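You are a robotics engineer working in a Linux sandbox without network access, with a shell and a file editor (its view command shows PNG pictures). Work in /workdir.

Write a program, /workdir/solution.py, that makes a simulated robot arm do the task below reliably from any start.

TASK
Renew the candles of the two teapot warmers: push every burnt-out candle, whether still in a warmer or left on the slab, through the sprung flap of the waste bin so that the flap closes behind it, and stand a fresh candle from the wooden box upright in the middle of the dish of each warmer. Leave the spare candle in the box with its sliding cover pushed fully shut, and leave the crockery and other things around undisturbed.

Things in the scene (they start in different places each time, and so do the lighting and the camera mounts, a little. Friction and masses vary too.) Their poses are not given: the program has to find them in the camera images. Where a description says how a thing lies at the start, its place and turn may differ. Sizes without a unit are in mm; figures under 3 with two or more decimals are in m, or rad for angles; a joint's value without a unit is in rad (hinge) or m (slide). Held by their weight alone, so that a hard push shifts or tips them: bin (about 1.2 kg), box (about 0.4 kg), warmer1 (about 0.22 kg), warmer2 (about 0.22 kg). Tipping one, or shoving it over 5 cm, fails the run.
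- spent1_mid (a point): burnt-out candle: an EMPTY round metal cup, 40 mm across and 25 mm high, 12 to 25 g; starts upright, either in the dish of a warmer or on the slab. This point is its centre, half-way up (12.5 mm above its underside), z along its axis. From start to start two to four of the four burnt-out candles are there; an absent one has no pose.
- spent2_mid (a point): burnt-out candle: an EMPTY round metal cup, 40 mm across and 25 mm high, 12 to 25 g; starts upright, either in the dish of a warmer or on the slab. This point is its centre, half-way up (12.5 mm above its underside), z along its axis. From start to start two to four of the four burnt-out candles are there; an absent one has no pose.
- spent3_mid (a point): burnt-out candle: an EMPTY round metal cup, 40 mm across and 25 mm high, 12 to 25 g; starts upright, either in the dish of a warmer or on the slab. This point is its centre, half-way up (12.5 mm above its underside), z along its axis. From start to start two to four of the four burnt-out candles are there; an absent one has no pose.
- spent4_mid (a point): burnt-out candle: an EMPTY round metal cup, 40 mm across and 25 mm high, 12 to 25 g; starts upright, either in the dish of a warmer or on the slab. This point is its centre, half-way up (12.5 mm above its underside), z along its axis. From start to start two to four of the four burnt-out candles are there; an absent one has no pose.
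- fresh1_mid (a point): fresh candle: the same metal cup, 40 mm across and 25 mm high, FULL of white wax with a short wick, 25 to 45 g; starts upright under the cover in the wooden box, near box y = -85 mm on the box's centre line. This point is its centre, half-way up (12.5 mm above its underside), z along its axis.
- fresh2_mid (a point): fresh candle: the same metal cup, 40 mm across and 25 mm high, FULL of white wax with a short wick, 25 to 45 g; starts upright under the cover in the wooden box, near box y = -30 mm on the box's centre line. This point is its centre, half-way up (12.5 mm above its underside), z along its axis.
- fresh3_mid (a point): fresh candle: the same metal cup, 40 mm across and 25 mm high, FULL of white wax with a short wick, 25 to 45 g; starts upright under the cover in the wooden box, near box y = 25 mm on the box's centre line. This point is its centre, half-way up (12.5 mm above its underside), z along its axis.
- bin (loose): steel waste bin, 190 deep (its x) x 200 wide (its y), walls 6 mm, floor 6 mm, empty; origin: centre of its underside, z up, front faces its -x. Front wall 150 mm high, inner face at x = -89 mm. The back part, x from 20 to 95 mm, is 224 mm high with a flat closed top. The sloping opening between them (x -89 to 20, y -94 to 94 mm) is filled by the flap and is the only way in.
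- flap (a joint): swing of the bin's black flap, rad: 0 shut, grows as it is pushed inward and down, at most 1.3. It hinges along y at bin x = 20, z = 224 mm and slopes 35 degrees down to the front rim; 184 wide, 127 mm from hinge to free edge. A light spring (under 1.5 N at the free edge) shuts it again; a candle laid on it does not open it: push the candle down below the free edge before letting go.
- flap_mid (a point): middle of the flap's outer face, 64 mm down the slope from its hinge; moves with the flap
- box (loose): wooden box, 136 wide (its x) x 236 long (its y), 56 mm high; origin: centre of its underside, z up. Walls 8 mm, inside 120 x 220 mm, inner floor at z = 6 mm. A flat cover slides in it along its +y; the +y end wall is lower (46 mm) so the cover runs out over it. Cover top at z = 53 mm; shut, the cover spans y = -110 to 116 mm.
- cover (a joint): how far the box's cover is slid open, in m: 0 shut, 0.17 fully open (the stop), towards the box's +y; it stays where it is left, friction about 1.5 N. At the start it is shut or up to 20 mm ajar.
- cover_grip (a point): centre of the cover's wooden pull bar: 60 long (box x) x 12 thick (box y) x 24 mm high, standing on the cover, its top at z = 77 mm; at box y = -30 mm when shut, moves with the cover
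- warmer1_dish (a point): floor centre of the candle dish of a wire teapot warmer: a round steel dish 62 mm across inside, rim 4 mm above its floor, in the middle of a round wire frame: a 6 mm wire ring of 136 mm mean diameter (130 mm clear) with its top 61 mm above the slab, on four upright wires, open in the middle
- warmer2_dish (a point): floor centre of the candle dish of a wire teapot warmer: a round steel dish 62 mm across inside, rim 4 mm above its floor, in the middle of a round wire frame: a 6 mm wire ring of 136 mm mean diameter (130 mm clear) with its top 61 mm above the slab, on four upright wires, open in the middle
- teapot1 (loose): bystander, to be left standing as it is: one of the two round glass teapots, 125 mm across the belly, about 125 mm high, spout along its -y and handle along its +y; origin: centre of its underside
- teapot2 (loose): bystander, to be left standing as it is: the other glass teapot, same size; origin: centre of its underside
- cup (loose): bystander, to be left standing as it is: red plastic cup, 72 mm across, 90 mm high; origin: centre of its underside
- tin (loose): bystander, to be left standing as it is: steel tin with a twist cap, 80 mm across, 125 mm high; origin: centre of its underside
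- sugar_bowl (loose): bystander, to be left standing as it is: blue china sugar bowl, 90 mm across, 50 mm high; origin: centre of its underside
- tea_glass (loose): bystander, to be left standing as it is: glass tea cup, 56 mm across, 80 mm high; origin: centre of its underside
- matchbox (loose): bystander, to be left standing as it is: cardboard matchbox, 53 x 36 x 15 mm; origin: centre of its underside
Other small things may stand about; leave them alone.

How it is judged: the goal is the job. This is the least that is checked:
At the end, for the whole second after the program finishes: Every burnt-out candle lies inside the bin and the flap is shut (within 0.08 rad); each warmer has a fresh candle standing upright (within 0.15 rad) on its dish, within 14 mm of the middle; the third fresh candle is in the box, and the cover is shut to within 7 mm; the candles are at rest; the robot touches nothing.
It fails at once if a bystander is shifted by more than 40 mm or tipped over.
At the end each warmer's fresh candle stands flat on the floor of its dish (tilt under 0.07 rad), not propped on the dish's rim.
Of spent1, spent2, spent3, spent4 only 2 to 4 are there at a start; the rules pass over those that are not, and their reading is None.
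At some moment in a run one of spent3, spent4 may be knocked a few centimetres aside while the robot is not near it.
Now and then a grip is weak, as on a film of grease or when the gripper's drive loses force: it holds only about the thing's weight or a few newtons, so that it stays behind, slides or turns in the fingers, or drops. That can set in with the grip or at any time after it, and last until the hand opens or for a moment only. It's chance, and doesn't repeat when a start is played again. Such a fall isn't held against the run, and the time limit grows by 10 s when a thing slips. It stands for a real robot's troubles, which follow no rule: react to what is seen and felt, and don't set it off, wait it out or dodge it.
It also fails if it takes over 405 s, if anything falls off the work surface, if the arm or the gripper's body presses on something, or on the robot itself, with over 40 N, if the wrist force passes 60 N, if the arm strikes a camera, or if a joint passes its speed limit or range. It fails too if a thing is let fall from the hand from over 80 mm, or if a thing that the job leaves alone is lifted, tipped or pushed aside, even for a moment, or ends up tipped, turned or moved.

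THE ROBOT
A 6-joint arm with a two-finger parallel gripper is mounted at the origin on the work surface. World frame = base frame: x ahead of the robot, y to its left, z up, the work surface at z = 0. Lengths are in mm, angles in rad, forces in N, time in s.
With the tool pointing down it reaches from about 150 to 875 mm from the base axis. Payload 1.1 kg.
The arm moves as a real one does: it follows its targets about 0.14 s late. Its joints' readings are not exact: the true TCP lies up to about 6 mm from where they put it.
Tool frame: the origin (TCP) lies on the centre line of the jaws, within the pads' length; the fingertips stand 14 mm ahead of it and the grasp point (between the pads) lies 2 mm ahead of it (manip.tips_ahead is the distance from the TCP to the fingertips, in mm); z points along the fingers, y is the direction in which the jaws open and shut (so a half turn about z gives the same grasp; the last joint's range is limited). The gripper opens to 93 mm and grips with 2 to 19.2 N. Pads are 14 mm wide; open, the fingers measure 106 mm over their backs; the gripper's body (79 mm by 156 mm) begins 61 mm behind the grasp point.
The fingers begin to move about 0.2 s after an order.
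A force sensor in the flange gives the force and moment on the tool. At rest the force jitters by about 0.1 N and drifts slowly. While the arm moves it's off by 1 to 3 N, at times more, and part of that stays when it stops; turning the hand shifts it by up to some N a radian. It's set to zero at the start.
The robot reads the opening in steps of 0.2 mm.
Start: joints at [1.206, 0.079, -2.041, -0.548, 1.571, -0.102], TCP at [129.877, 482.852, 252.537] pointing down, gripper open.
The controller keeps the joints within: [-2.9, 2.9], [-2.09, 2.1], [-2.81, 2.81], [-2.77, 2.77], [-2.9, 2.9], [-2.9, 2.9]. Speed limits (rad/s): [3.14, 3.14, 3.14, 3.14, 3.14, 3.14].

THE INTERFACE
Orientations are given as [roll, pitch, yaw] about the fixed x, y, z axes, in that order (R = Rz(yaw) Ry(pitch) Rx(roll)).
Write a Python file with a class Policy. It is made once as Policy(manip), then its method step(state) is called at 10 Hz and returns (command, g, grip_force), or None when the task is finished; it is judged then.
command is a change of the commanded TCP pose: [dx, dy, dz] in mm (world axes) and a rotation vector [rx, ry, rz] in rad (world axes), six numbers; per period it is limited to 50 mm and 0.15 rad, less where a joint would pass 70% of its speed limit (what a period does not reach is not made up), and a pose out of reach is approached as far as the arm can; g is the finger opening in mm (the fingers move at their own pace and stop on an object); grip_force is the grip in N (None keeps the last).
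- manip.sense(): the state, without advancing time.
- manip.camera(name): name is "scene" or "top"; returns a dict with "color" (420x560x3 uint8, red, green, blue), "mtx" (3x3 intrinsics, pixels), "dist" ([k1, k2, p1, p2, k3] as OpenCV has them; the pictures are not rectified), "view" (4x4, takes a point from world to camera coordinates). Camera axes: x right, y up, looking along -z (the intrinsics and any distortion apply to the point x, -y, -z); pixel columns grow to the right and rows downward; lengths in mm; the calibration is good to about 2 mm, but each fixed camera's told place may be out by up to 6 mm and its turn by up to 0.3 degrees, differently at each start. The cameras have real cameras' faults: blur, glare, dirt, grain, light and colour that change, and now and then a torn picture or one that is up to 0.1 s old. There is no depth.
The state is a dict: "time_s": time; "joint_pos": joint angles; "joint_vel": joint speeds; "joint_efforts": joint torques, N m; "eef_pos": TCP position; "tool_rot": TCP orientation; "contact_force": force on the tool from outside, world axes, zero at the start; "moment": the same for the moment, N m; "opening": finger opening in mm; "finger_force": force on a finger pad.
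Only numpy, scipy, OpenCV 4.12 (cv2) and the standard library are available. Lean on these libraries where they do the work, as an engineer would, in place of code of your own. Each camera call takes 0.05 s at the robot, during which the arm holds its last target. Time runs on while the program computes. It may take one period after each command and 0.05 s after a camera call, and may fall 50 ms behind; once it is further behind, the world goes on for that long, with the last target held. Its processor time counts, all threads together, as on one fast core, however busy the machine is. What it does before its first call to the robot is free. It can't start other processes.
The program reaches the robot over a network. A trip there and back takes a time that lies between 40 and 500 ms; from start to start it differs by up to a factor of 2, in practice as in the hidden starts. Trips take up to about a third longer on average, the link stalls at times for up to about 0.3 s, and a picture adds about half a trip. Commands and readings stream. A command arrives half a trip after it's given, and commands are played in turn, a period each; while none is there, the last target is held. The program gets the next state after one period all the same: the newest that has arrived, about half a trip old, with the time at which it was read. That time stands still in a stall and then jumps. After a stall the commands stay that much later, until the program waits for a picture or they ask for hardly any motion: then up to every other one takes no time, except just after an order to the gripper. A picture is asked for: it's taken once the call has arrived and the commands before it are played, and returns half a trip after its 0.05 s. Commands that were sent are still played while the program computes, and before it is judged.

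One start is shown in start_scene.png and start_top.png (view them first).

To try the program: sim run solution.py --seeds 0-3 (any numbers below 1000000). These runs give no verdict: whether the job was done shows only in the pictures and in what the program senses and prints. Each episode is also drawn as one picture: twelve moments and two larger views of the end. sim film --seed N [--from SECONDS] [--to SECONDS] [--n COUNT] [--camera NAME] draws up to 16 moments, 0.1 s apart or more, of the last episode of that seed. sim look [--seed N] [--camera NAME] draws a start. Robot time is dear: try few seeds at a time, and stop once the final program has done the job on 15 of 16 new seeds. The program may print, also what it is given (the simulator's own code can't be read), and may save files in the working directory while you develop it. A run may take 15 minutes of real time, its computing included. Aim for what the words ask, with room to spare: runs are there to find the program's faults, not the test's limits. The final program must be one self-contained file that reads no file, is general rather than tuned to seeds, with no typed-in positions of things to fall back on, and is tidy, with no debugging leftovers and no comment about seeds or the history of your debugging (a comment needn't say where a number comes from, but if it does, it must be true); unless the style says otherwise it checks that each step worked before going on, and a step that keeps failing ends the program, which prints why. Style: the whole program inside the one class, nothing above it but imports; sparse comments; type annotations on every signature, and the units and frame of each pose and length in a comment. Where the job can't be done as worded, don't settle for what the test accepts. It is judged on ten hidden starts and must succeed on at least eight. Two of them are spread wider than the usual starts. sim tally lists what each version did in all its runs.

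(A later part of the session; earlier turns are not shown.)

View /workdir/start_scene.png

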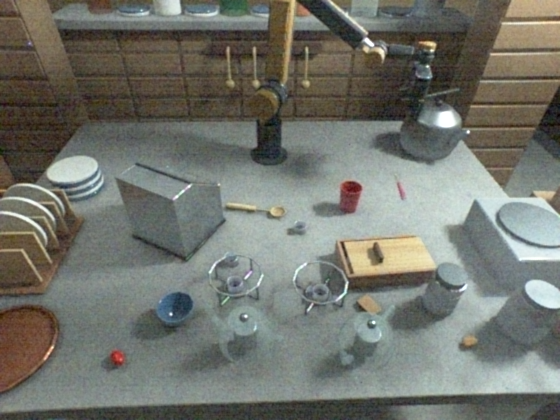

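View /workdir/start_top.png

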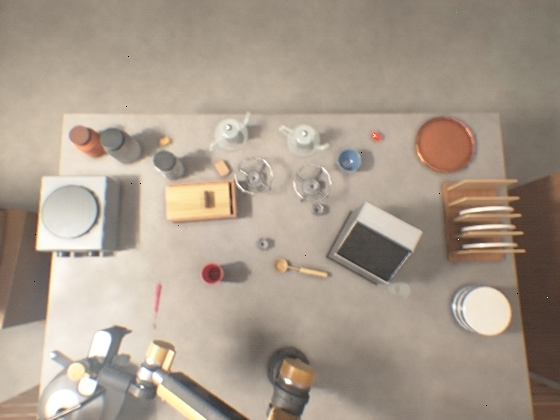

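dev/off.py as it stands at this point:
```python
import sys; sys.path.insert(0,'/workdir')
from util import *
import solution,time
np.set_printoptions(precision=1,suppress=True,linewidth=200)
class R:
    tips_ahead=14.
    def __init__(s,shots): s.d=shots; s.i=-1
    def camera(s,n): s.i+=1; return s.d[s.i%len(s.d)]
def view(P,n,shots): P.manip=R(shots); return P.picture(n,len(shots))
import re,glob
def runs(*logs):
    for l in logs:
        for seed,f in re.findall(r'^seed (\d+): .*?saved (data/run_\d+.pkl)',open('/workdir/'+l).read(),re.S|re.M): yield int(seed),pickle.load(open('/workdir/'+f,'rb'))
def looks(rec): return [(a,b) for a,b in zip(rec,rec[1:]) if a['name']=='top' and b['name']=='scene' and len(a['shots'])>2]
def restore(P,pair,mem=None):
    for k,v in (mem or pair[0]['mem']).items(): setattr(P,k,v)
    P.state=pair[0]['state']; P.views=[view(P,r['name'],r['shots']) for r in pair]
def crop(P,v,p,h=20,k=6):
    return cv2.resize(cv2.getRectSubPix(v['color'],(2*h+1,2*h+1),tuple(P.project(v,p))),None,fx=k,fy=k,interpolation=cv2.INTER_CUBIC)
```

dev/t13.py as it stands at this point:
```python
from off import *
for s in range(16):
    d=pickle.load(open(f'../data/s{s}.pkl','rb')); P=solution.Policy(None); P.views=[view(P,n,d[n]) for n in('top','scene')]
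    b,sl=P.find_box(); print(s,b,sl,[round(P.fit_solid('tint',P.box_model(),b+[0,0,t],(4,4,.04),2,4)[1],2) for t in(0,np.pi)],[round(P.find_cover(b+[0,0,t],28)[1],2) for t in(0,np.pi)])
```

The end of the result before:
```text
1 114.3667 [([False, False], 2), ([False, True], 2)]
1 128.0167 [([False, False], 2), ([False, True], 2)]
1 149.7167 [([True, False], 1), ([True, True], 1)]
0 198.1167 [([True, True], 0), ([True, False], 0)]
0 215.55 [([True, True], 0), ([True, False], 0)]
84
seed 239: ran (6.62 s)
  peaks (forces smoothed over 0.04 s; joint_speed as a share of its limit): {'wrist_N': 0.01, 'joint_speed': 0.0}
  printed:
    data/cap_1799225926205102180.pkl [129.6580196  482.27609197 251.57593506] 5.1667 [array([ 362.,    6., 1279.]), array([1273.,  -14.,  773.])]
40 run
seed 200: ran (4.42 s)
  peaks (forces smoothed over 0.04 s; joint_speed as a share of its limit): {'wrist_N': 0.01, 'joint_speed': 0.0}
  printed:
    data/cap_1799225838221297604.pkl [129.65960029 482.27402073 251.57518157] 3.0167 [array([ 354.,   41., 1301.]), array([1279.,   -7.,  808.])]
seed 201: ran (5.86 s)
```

```bash
cd /workdir/dev; cat > t24.py <<'E'
from off import *
from multiprocessing import Pool
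def one(a):
    s,f=a
    d=pickle.load(open('../'+f,'rb')); P=solution.Policy(None); P.views=P.first=[view(P,n,d[n]) for n in('top','scene')]
    msg=''
    try:
        P.survey()
        ring=P.circle(68,58,12); m=P.trace([ring],6)
        sh=np.mean([P.fit([(P.views[0],'ridge',m)],w,(2,2,0),9)[0]-P.fit([(P.views[1],'ridge',m)],w,(1,1,0))[0] for w in P.warmers],0); P.warp['top'][0]=sh[:2]; P.survey()
        c=P.find_spent([]); g=[]
        wq=P.support([(P.views[1],'ridge',P.warmer_model())],np.array(P.warmers))
        hid=[len(P.witnesses(w,4)) for w in P.warmers]+[len(P.witnesses(p,6)) for p in P.place(P.box,[(0,-85,0),(0,-30,0)])]
        for i,a in enumerate(c):
            at=np.r_[a['xy'],a['z']+25]; o=c[:i]+c[i+1:]; r=P.plan_grasp(at,o,None); g.append((at,r,P.clearance(P.hand(at,*r),o)))
        msg=f"{len(c)} wq {np.round(wq,2).tolist()} hid {hid} slide {P.slide} nby {len(P.bystanders)} {[(np.round(a[1],1).tolist(),round(a[2])) for a in g]}"
    except RuntimeError as e: msg='ERR '+str(e); g=[]; c=[]
    v=P.views[0]; im=cv2.resize(v['color'],None,fx=2,fy=2,interpolation=cv2.INTER_CUBIC)
    def dots(ps,col):
        for p in P.project(v,ps): cv2.circle(im,tuple((p*2+.5).round().astype(int).tolist()),1,col,-1)
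    for xy,r,h in P.bystanders: dots(P.circle(r,h)+[*xy,0],(0,0,255))
    for a in c: dots(P.circle(30,12)+[*a['xy'],0],(255,0,0))
    for w in P.warmers: dots(P.circle(76,58)+[*w[:2],0],(0,160,0))
    dots(P.place(P.box,P.box_model()[::3,0]),(0,160,0)); dots(P.place(P.bin,[(x,y,z) for x,z in P.BIN_PROFILE for y in(-100,-50,0,50,100)]),(0,255,0))
    im=im[190:600,260:900].copy(); cv2.putText(im,f'{s} n={len(c)}',(3,20),0,.7,(255,0,0),2)
    return s,msg,im
L=re.findall(r'^seed (\d+): .*?(data/cap_\d+.pkl)',open('../'+sys.argv[1]).read(),re.S|re.M)
R=Pool(4).map(one,L)
for s,m,_ in R: print(s,m)
for k in range(0,len(R),12): save(f'o{k//12}',grid([r[2] for r in R[k:k+12]],3))
E
OMP_NUM_THREADS=1 python3 t24.py cap2.log
```

```text
200 2 wq [0.81, 0.87] hid [2, 2, 2, 2] slide 24.5 nby 8 [([0.0, 0.0, 66.0], 25), ([-0.0, 0.0, 66.0], 22)]
201 4 wq [0.81, 0.84] hid [2, 2, 2, 2] slide 15.5 nby 8 [([-0.0, 0.0, 66.0], 27), ([1.1, 0.0, 66.0], 20), ([0.0, 0.0, 66.0], 19), ([-0.4, 0.0, 66.0], 18)]
202 2 wq [0.83, 0.87] hid [2, 2, 2, 2] slide 13.5 nby 8 [([-0.0, 0.0, 66.0], 28), ([0.0, 0.0, 66.0], 19)]
203 ERR the box was not found
204 4 wq [0.89, 0.97] hid [2, 2, 2, 2] slide 16.5 nby 8 [([-0.0, 0.0, 66.0], 68), ([-0.0, 0.0, 66.0], 21), ([0.0, 0.0, 66.0], 19), ([0.2, 0.0, 66.0], 18)]
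205 1 wq [0.81, 0.87] hid [2, 2, 2, 2] slide 16.5 nby 8 [([1.5, 0.0, 66.0], 44)]
206 3 wq [0.78, 0.82] hid [2, 2, 2, 2] slide 18.5 nby 8 [([-0.0, 0.0, 66.0], 67), ([-0.0, 0.0, 66.0], 34), ([0.0, 0.0, 66.0], 19)]
207 2 wq [1.21, 1.22] hid [2, 2, 2, 2] slide 15.0 nby 8 [([0.0, 0.0, 66.0], 67), ([-0.0, 0.0, 66.0], 21)]
208 4 wq [0.84, 0.95] hid [2, 2, 2, 2] slide 10.0 nby 8 [([-0.6, 0.0, 66.0], 18), ([-0.7, 0.0, 66.0], 20), ([0.2, 0.0, 66.0], 18), ([0.8, 0.0, 66.0], 17)]
209 ERR two warmers were not found
210 2 wq [0.86, 0.93] hid [2, 2, 2, 2] slide 9.0 nby 8 [([-0.0, 0.0, 66.0], 21), ([0.0, 0.0, 66.0], 21)]
211 4 wq [0.78, 0.82] hid [2, 2, 2, 2] slide 11.0 nby 8 [([-0.0, 0.0, 66.0], 47), ([-0.0, 0.0, 66.0], 46), ([0.1, 0.0, 66.0], 18), ([-0.0, 0.0, 66.0], 19)]
212 3 wq [0.95, 1.0] hid [2, 2, 2, 2] slide 4.0 nby 8 [([0.0, 0.0, 66.0], 52), ([-0.0, 0.0, 66.0], 52), ([0.0, 0.0, 66.0], 19)]
213 2 wq [0.88, 0.9] hid [2, 2, 2, 2] slide 18.5 nby 8 [([1.1, 0.0, 66.0], 23), ([0.0, 0.0, 66.0], 20)]
214 3 wq [0.9, 0.96] hid [2, 2, 2, 2] slide 4.5 nby 8 [([0.0, 0.0, 66.0], 56), ([0.0, 0.0, 66.0], 53), ([-0.0, 0.0, 66.0], 19)]
215 3 wq [0.9, 0.98] hid [2, 2, 2, 2] slide 9.0 nby 8 [([0.0, 0.0, 66.0], 47), ([-0.0, 0.0, 66.0], 21), ([-0.2, 0.0, 66.0], 15)]
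216 3 wq [0.8, 0.85] hid [2, 2, 2, 2] slide 10.5 nby 8 [([-0.0, 0.0, 66.0], 33), ([0.3, 0.0, 66.0], 57), ([0.0, 0.0, 66.0], 20)]
217 3 wq [1.04, 1.02] hid [2, 2, 2, 2] slide 11.0 nby 8 [([-0.0, 0.0, 66.0], 34), ([-0.0, 0.0, 66.0], 48), ([0.2, 0.0, 66.0], 18)]
218 4 wq [0.78, 0.88] hid [2, 2, 2, 2] slide 3.5 nby 8 [([-0.5, 0.0, 66.0], 19), ([-0.0, 0.0, 66.0], 46), ([-0.0, 0.0, 66.0], 19), ([-0.2, 0.0, 66.0], 18)]
219 4 wq [0.75, 0.82] hid [2, 2, 2, 2] slide 20.0 nby 8 [([0.0, 0.0, 66.0], 37), ([0.0, 0.0, 66.0], 37), ([0.0, 0.0, 66.0], 19), ([0.0, 0.0, 66.0], 20)]
220 4 wq [0.88, 0.89] hid [2, 2, 2, 2] slide 16.0 nby 8 [([0.0, 0.0, 66.0], 50), ([0.0, 0.0, 66.0], 57), ([-0.0, 0.0, 66.0], 18), ([-0.0, 0.0, 66.0], 21)]
221 2 wq [0.75, 0.89] hid [2, 2, 2, 2] slide 9.5 nby 8 [([-0.2, 0.0, 66.0], 21), ([1.3, 0.0, 66.0], 19)]
222 3 wq [0.87, 0.91] hid [2, 2, 2, 2] slide 20.0 nby 8 [([0.7, 0.0, 66.0], 19), ([-0.0, 0.0, 66.0], 22), ([-0.2, 0.0, 66.0], 18)]
223 4 wq [0.8, 0.83] hid [2, 2, 2, 2] slide 4.0 nby 8 [([-0.3, 0.0, 66.0], 22), ([1.8, 0.0, 66.0], 23), ([-1.0, 0.0, 66.0], 16), ([-0.3, 0.0, 66.0], 18)]
224 4 wq [0.93, 1.08] hid [2, 2, 2, 2] slide 20.0 nby 8 [([0.0, 0.0, 66.0], 36), ([0.0, 0.0, 66.0], 36), ([-0.0, 0.0, 66.0], 19), ([0.5, 0.0, 66.0], 18)]
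225 2 wq [0.9, 1.01] hid [2, 2, 2, 2] slide 8.0 nby 8 [([0.0, 0.0, 66.0], 29), ([-0.3, 0.0, 66.0], 17)]
226 3 wq [0.51, 0.71] hid [2, 2, 2, 2] slide 17.0 nby 8 [([-0.0, 0.0, 66.0], 51), ([0.6, 0.0, 66.0], 19), ([-0.1, 0.0, 66.0], 18)]
227 4 wq [1.02, 1.05] hid [2, 2, 2, 2] slide 10.5 nby 8 [([0.0, 0.0, 66.0], 25), ([-0.4, 0.0, 66.0], 18), ([0.0, 0.0, 66.0], 22), ([0.0, 0.0, 66.0], 22)]
228 ERR the bin was not found
229 2 wq [0.78, 0.89] hid [2, 2, 2, 2] slide 14.0 nby 8 [([-0.0, 0.0, 66.0], 19), ([-0.0, 0.0, 66.0], 20)]
230 4 wq [0.8, 0.97] hid [2, 2, 2, 2] slide 14.5 nby 8 [([-0.0, 0.0, 66.0], 41), ([0.0, 0.0, 66.0], 62), ([-0.5, 0.0, 66.0], 18), ([0.0, 0.0, 66.0], 19)]
231 4 wq [0.74, 0.98] hid [2, 2, 2, 2] slide 12.5 nby 8 [([-0.9, 0.0, 66.0], 20), ([-0.0, 0.0, 66.0], 46), ([-0.0, 0.0, 66.0], 20), ([0.0, 0.0, 66.0], 18)]
232 2 wq [0.89, 0.94] hid [2, 2, 2, 2] slide 7.5 nby 8 [([-0.0, 0.0, 66.0], 46), ([0.6, 0.0, 66.0], 18)]
233 4 wq [0.65, 0.74] hid [2, 2, 2, 2] slide 19.5 nby 8 [([0.0, 0.0, 66.0], 43), ([-0.0, 0.0, 66.0], 21), ([-0.0, 0.0, 66.0], 19), ([0.6, 0.0, 66.0], 18)]
234 3 wq [0.78, 0.88] hid [2, 2, 2, 2] slide 9.0 nby 8 [([-0.0, 0.0, 66.0], 46), ([-0.0, 0.0, 66.0], 20), ([0.0, 0.0, 66.0], 19)]
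235 4 wq [0.79, 0.88] hid [2, 2, 2, 2] slide 8.0 nby 8 [([0.0, 0.0, 66.0], 38), ([-0.0, 0.0, 66.0], 37), ([0.2, 0.0, 66.0], 19), ([-0.1, 0.0, 66.0], 18)]
236 3 wq [0.78, 0.92] hid [2, 2, 2, 2] slide 16.5 nby 8 [([0.2, 0.0, 66.0], 52), ([-0.5, 0.0, 66.0], 22), ([-0.0, 0.0, 66.0], 19)]
237 4 wq [0.89, 0.95] hid [2, 2, 2, 2] slide 13.0 nby 8 [([0.0, 0.0, 66.0], 43), ([0.7, 0.0, 66.0], 20), ([0.1, 0.0, 66.0], 18), ([0.3, 0.0, 66.0], 18)]
238 4 wq [0.87, 1.0] hid [2, 2, 2, 2] slide 17.0 nby 8 [([1.0, 0.0, 66.0], 22), ([0.7, 0.0, 66.0], 42), ([-0.0, 0.0, 66.0], 20), ([-0.0, 0.0, 66.0], 21)]
239 3 wq [0.81, 0.95] hid [2, 2, 2, 2] slide 7.0 nby 8 [([-0.9, 0.0, 66.0], 28), ([1.0, 0.0, 66.0], 19), ([-0.0, 0.0, 66.0], 21)]
```

View /workdir/pics/o0.png

View /workdir/pics/o1.png

View /workdir/pics/o2.png

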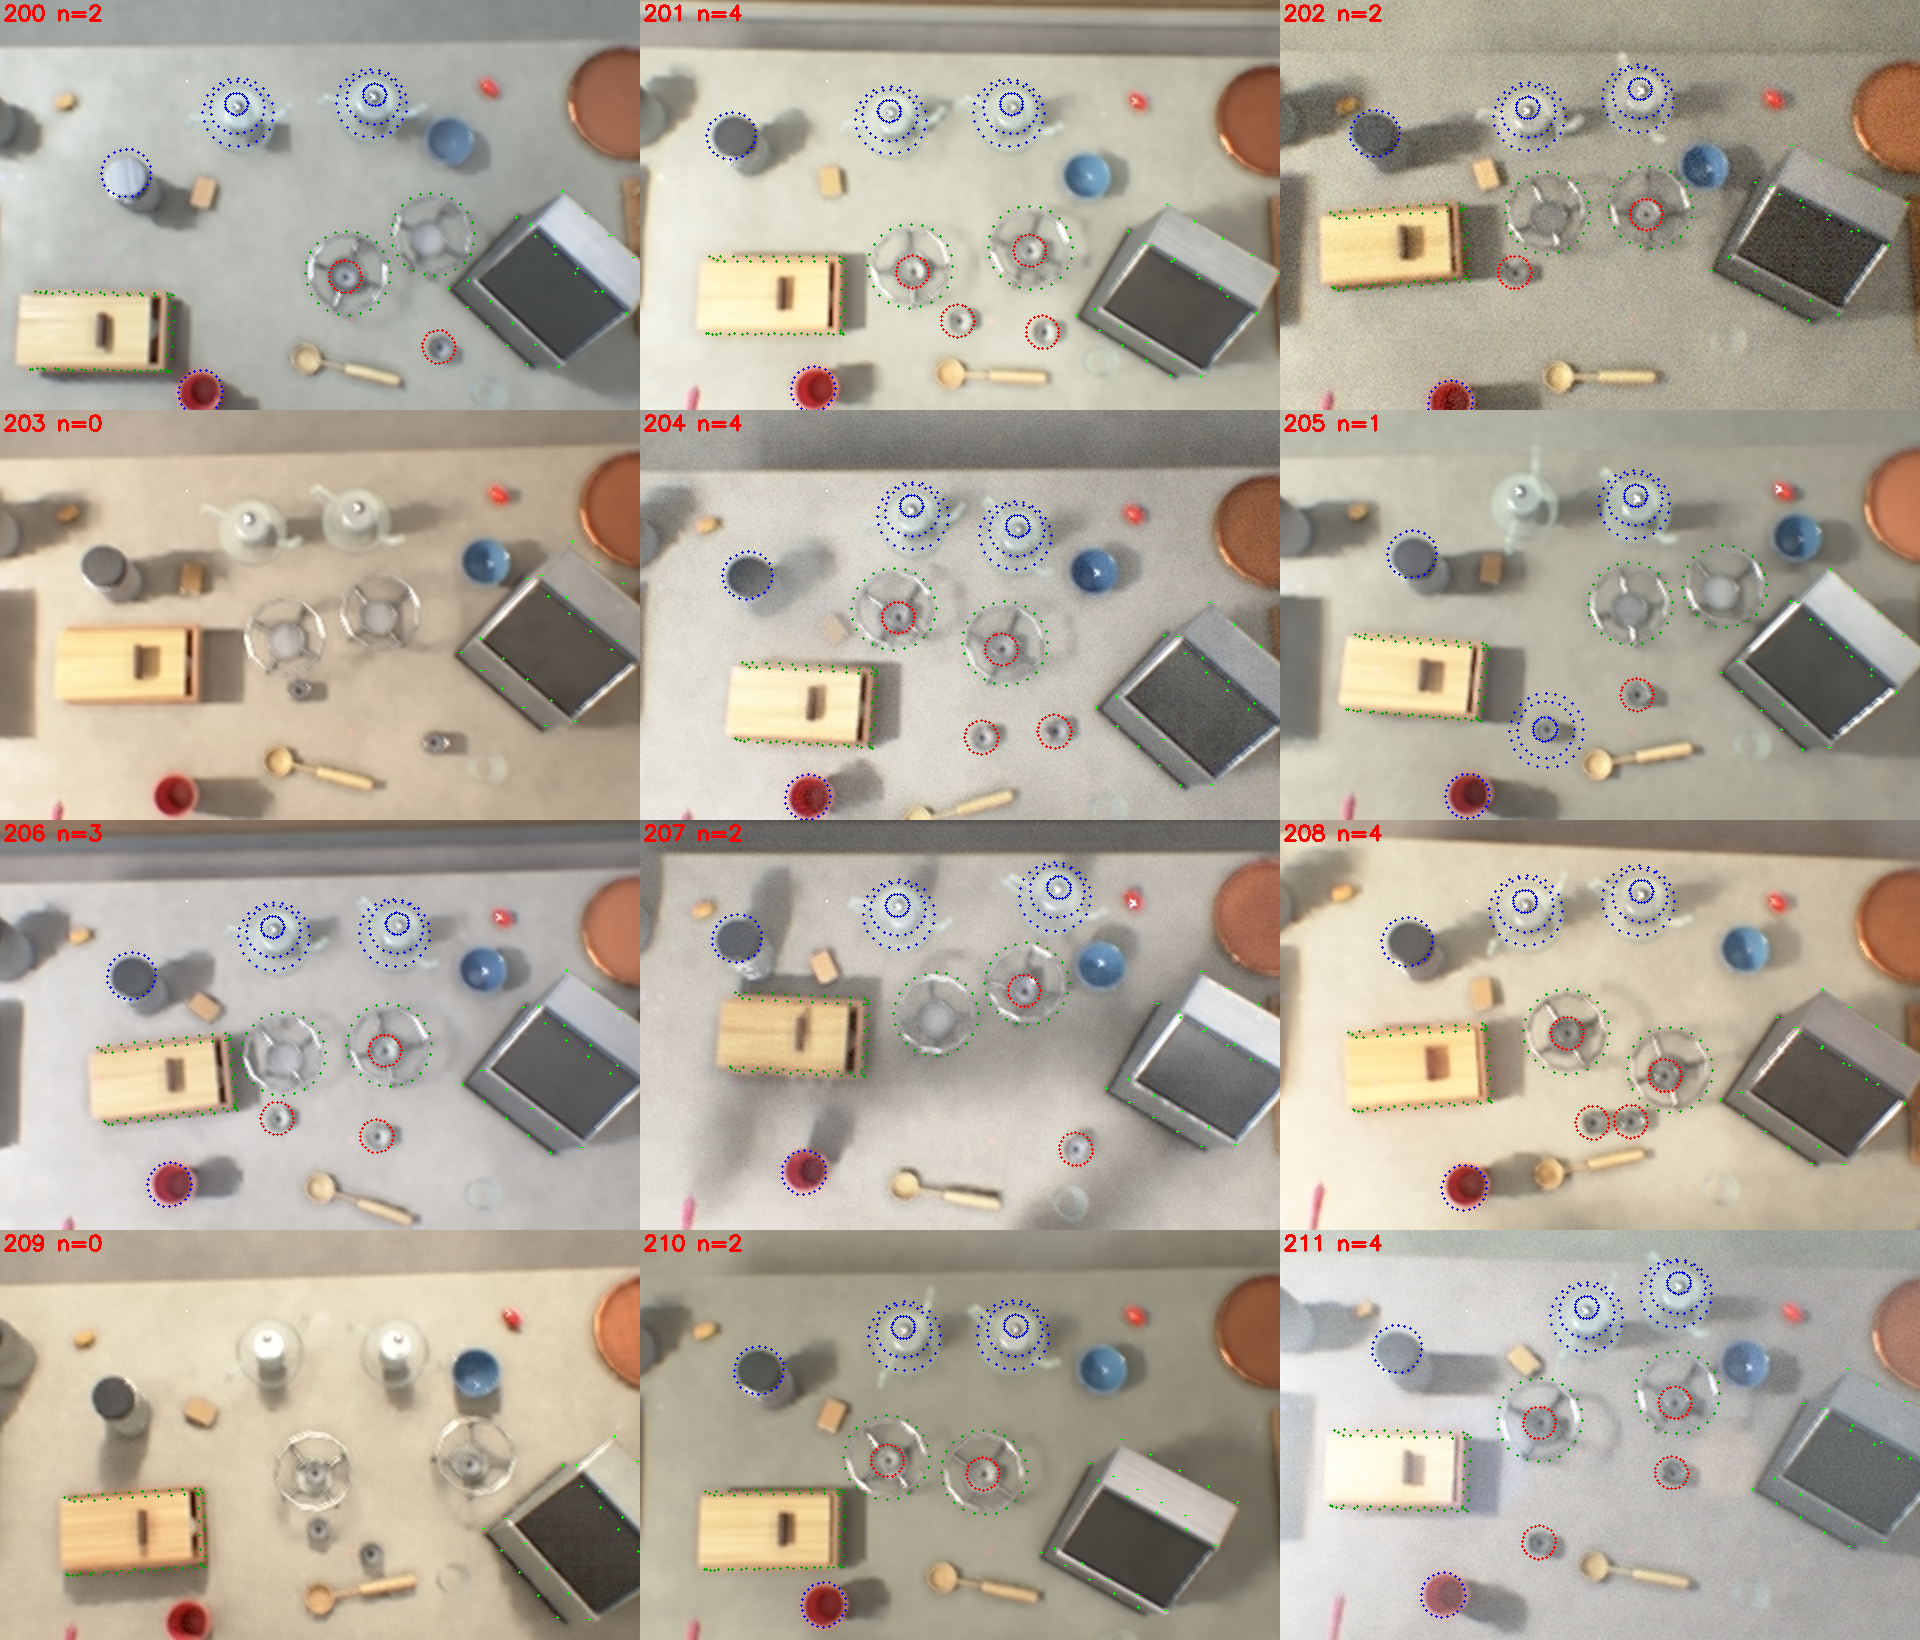

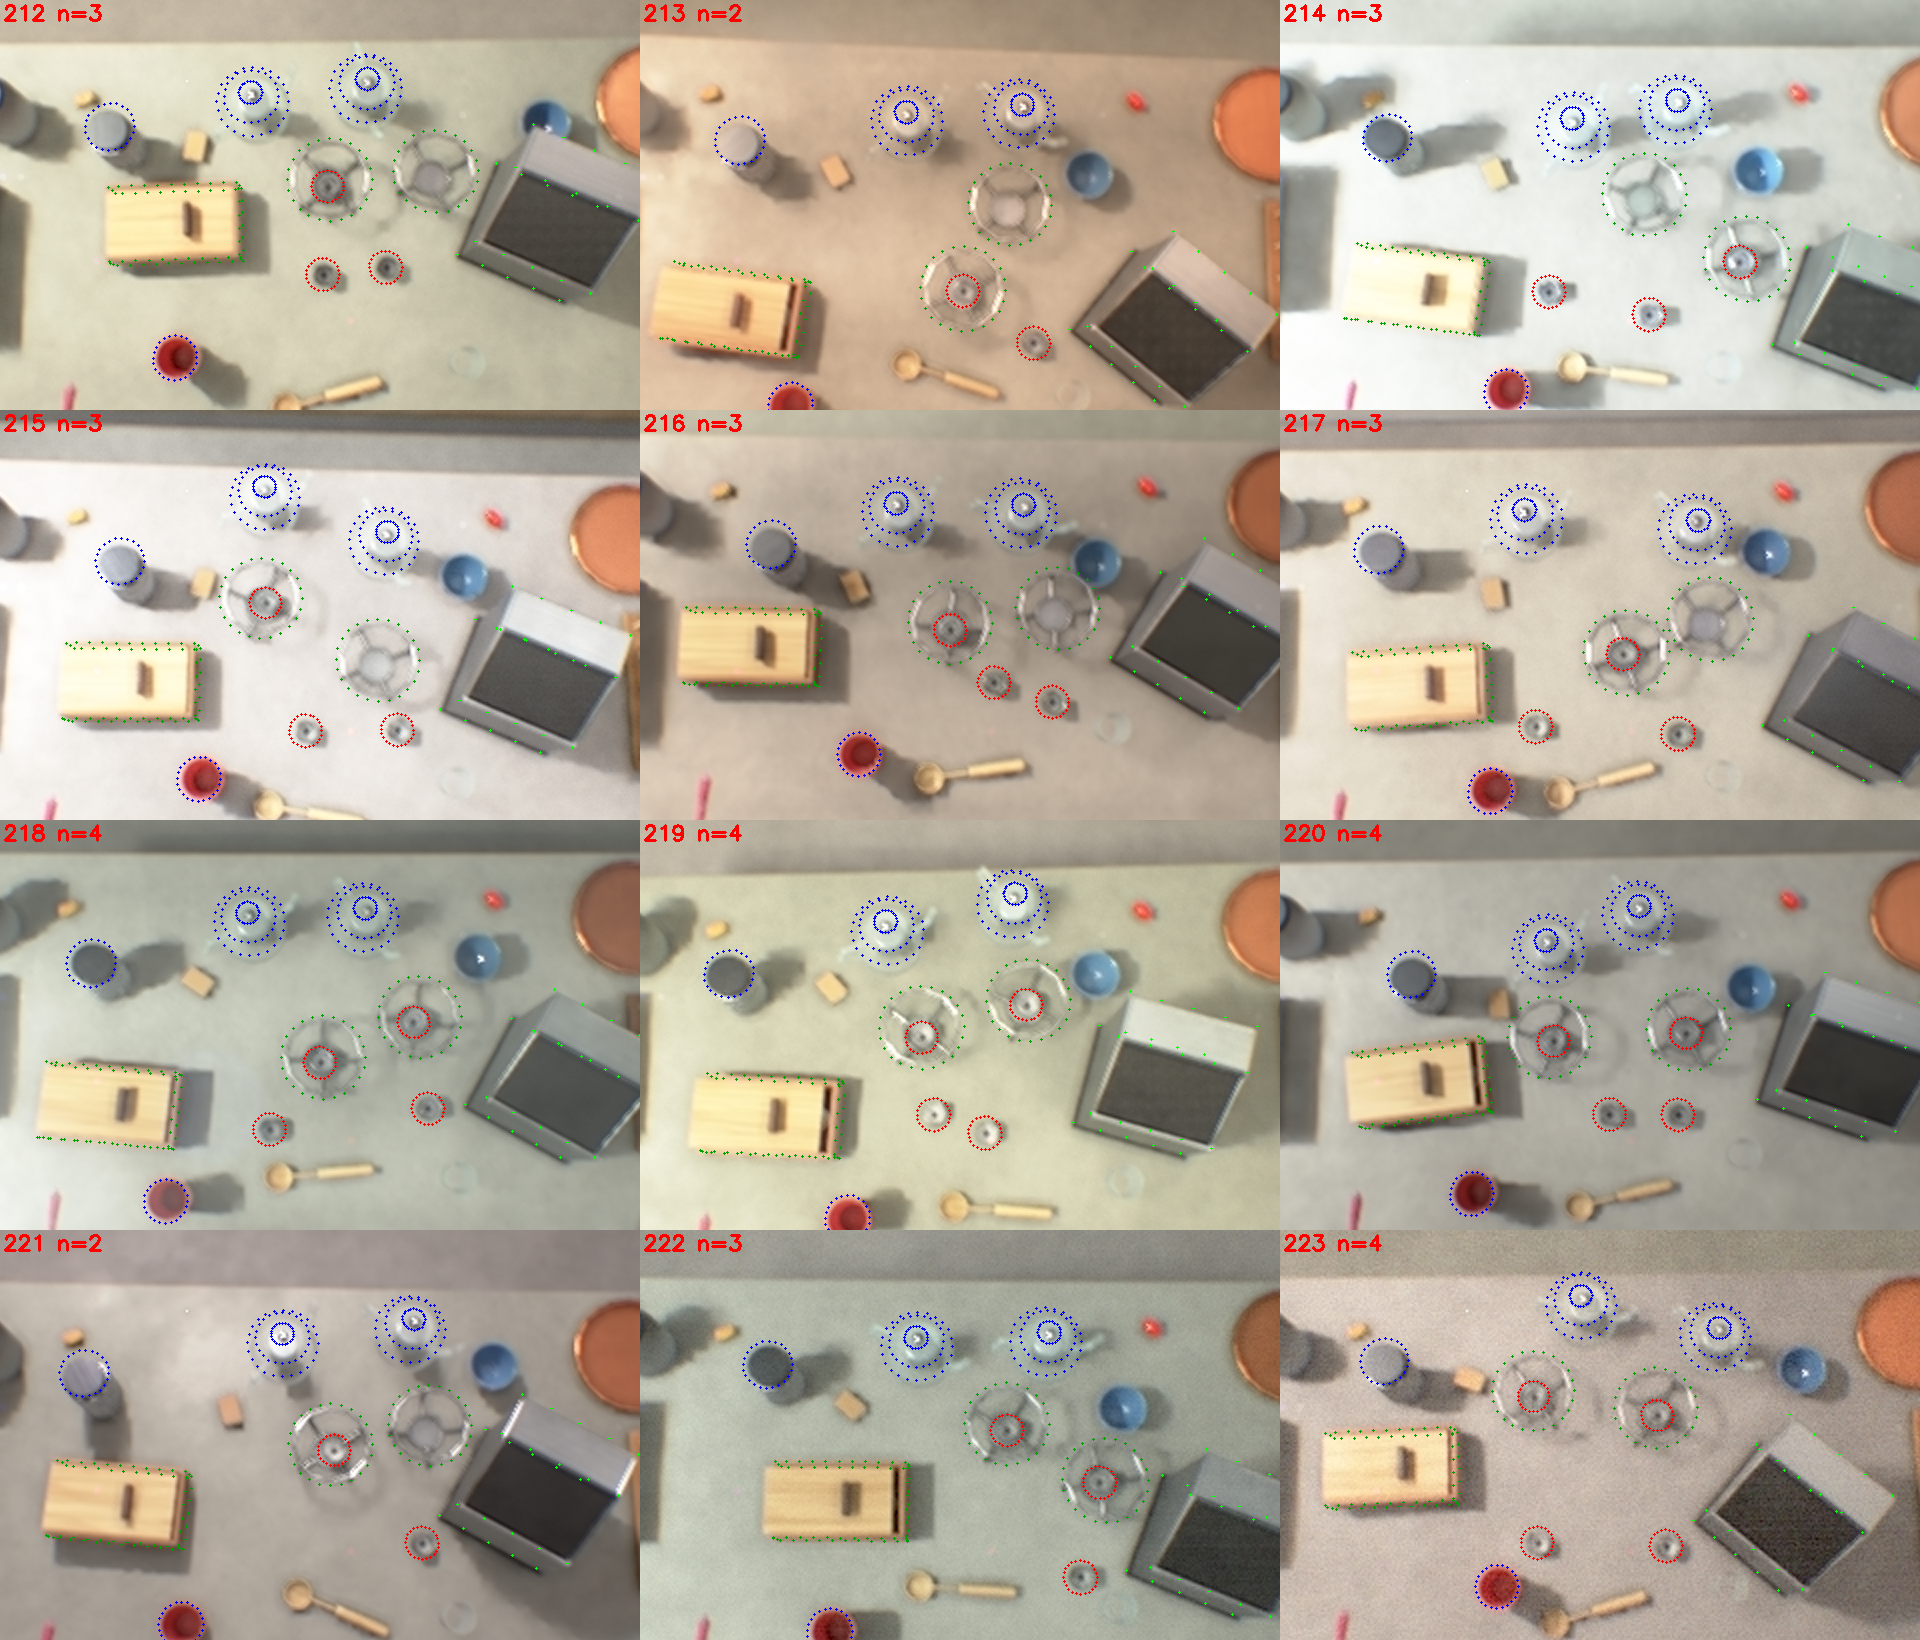

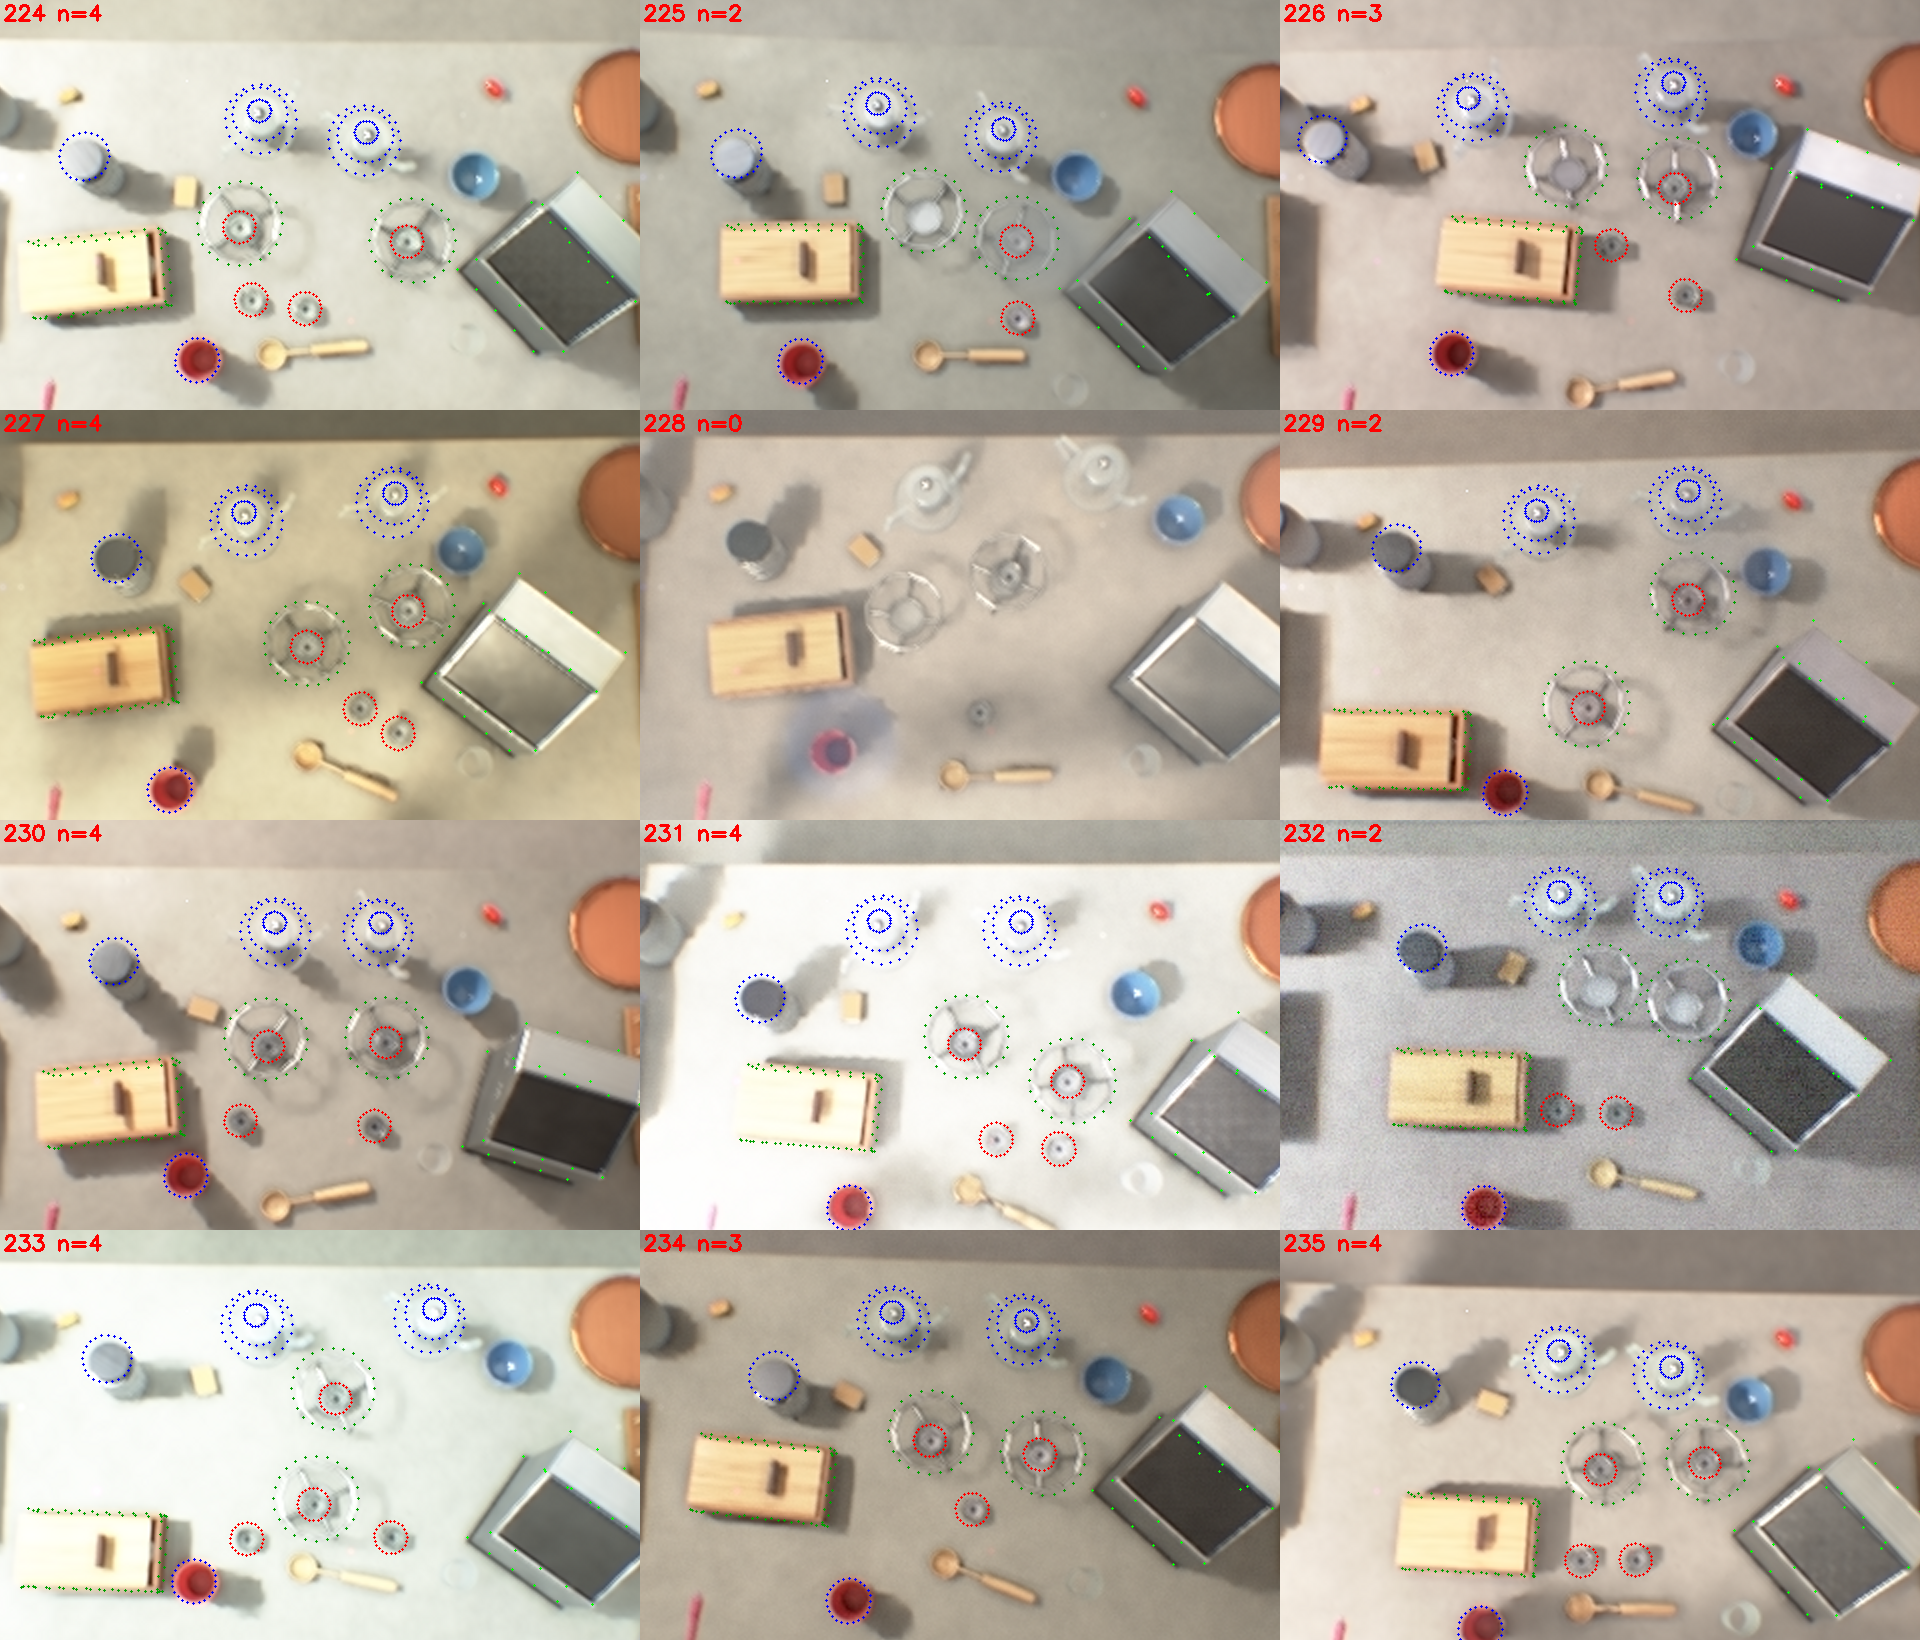

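```bash
cd /workdir/dev; python3 - <<'E'
import re,shutil
for s,f in re.findall(r'^seed (\d+): .*?(data/cap_\d+.pkl)',open('../cap2.log').read(),re.S|re.M): shutil.copy('../'+f,f'../data/s{s}.pkl')
E
cat > t25.py <<'E'
from off import *
ims=[]
for s in(203,205,209,228,226,233):
    d=pickle.load(open(f'../data/s{s}.pkl','rb')); P=solution.Policy(None); P.views=P.first=[view(P,n,d[n]) for n in('top','scene')]
    ims.append(cv2.resize(P.views[1]['color'][130:400,40:520],None,fx=1.6,fy=1.6,interpolation=cv2.INTER_CUBIC))
    if s==203: w=[cv2.resize(np.dstack([v['wood']*255]*3)[130:400,40:520],None,fx=1.6,fy=1.6) for v in P.views]
save('o0',grid(ims+w,2))
E
python3 t25.py
```

View /workdir/pics/o0.png

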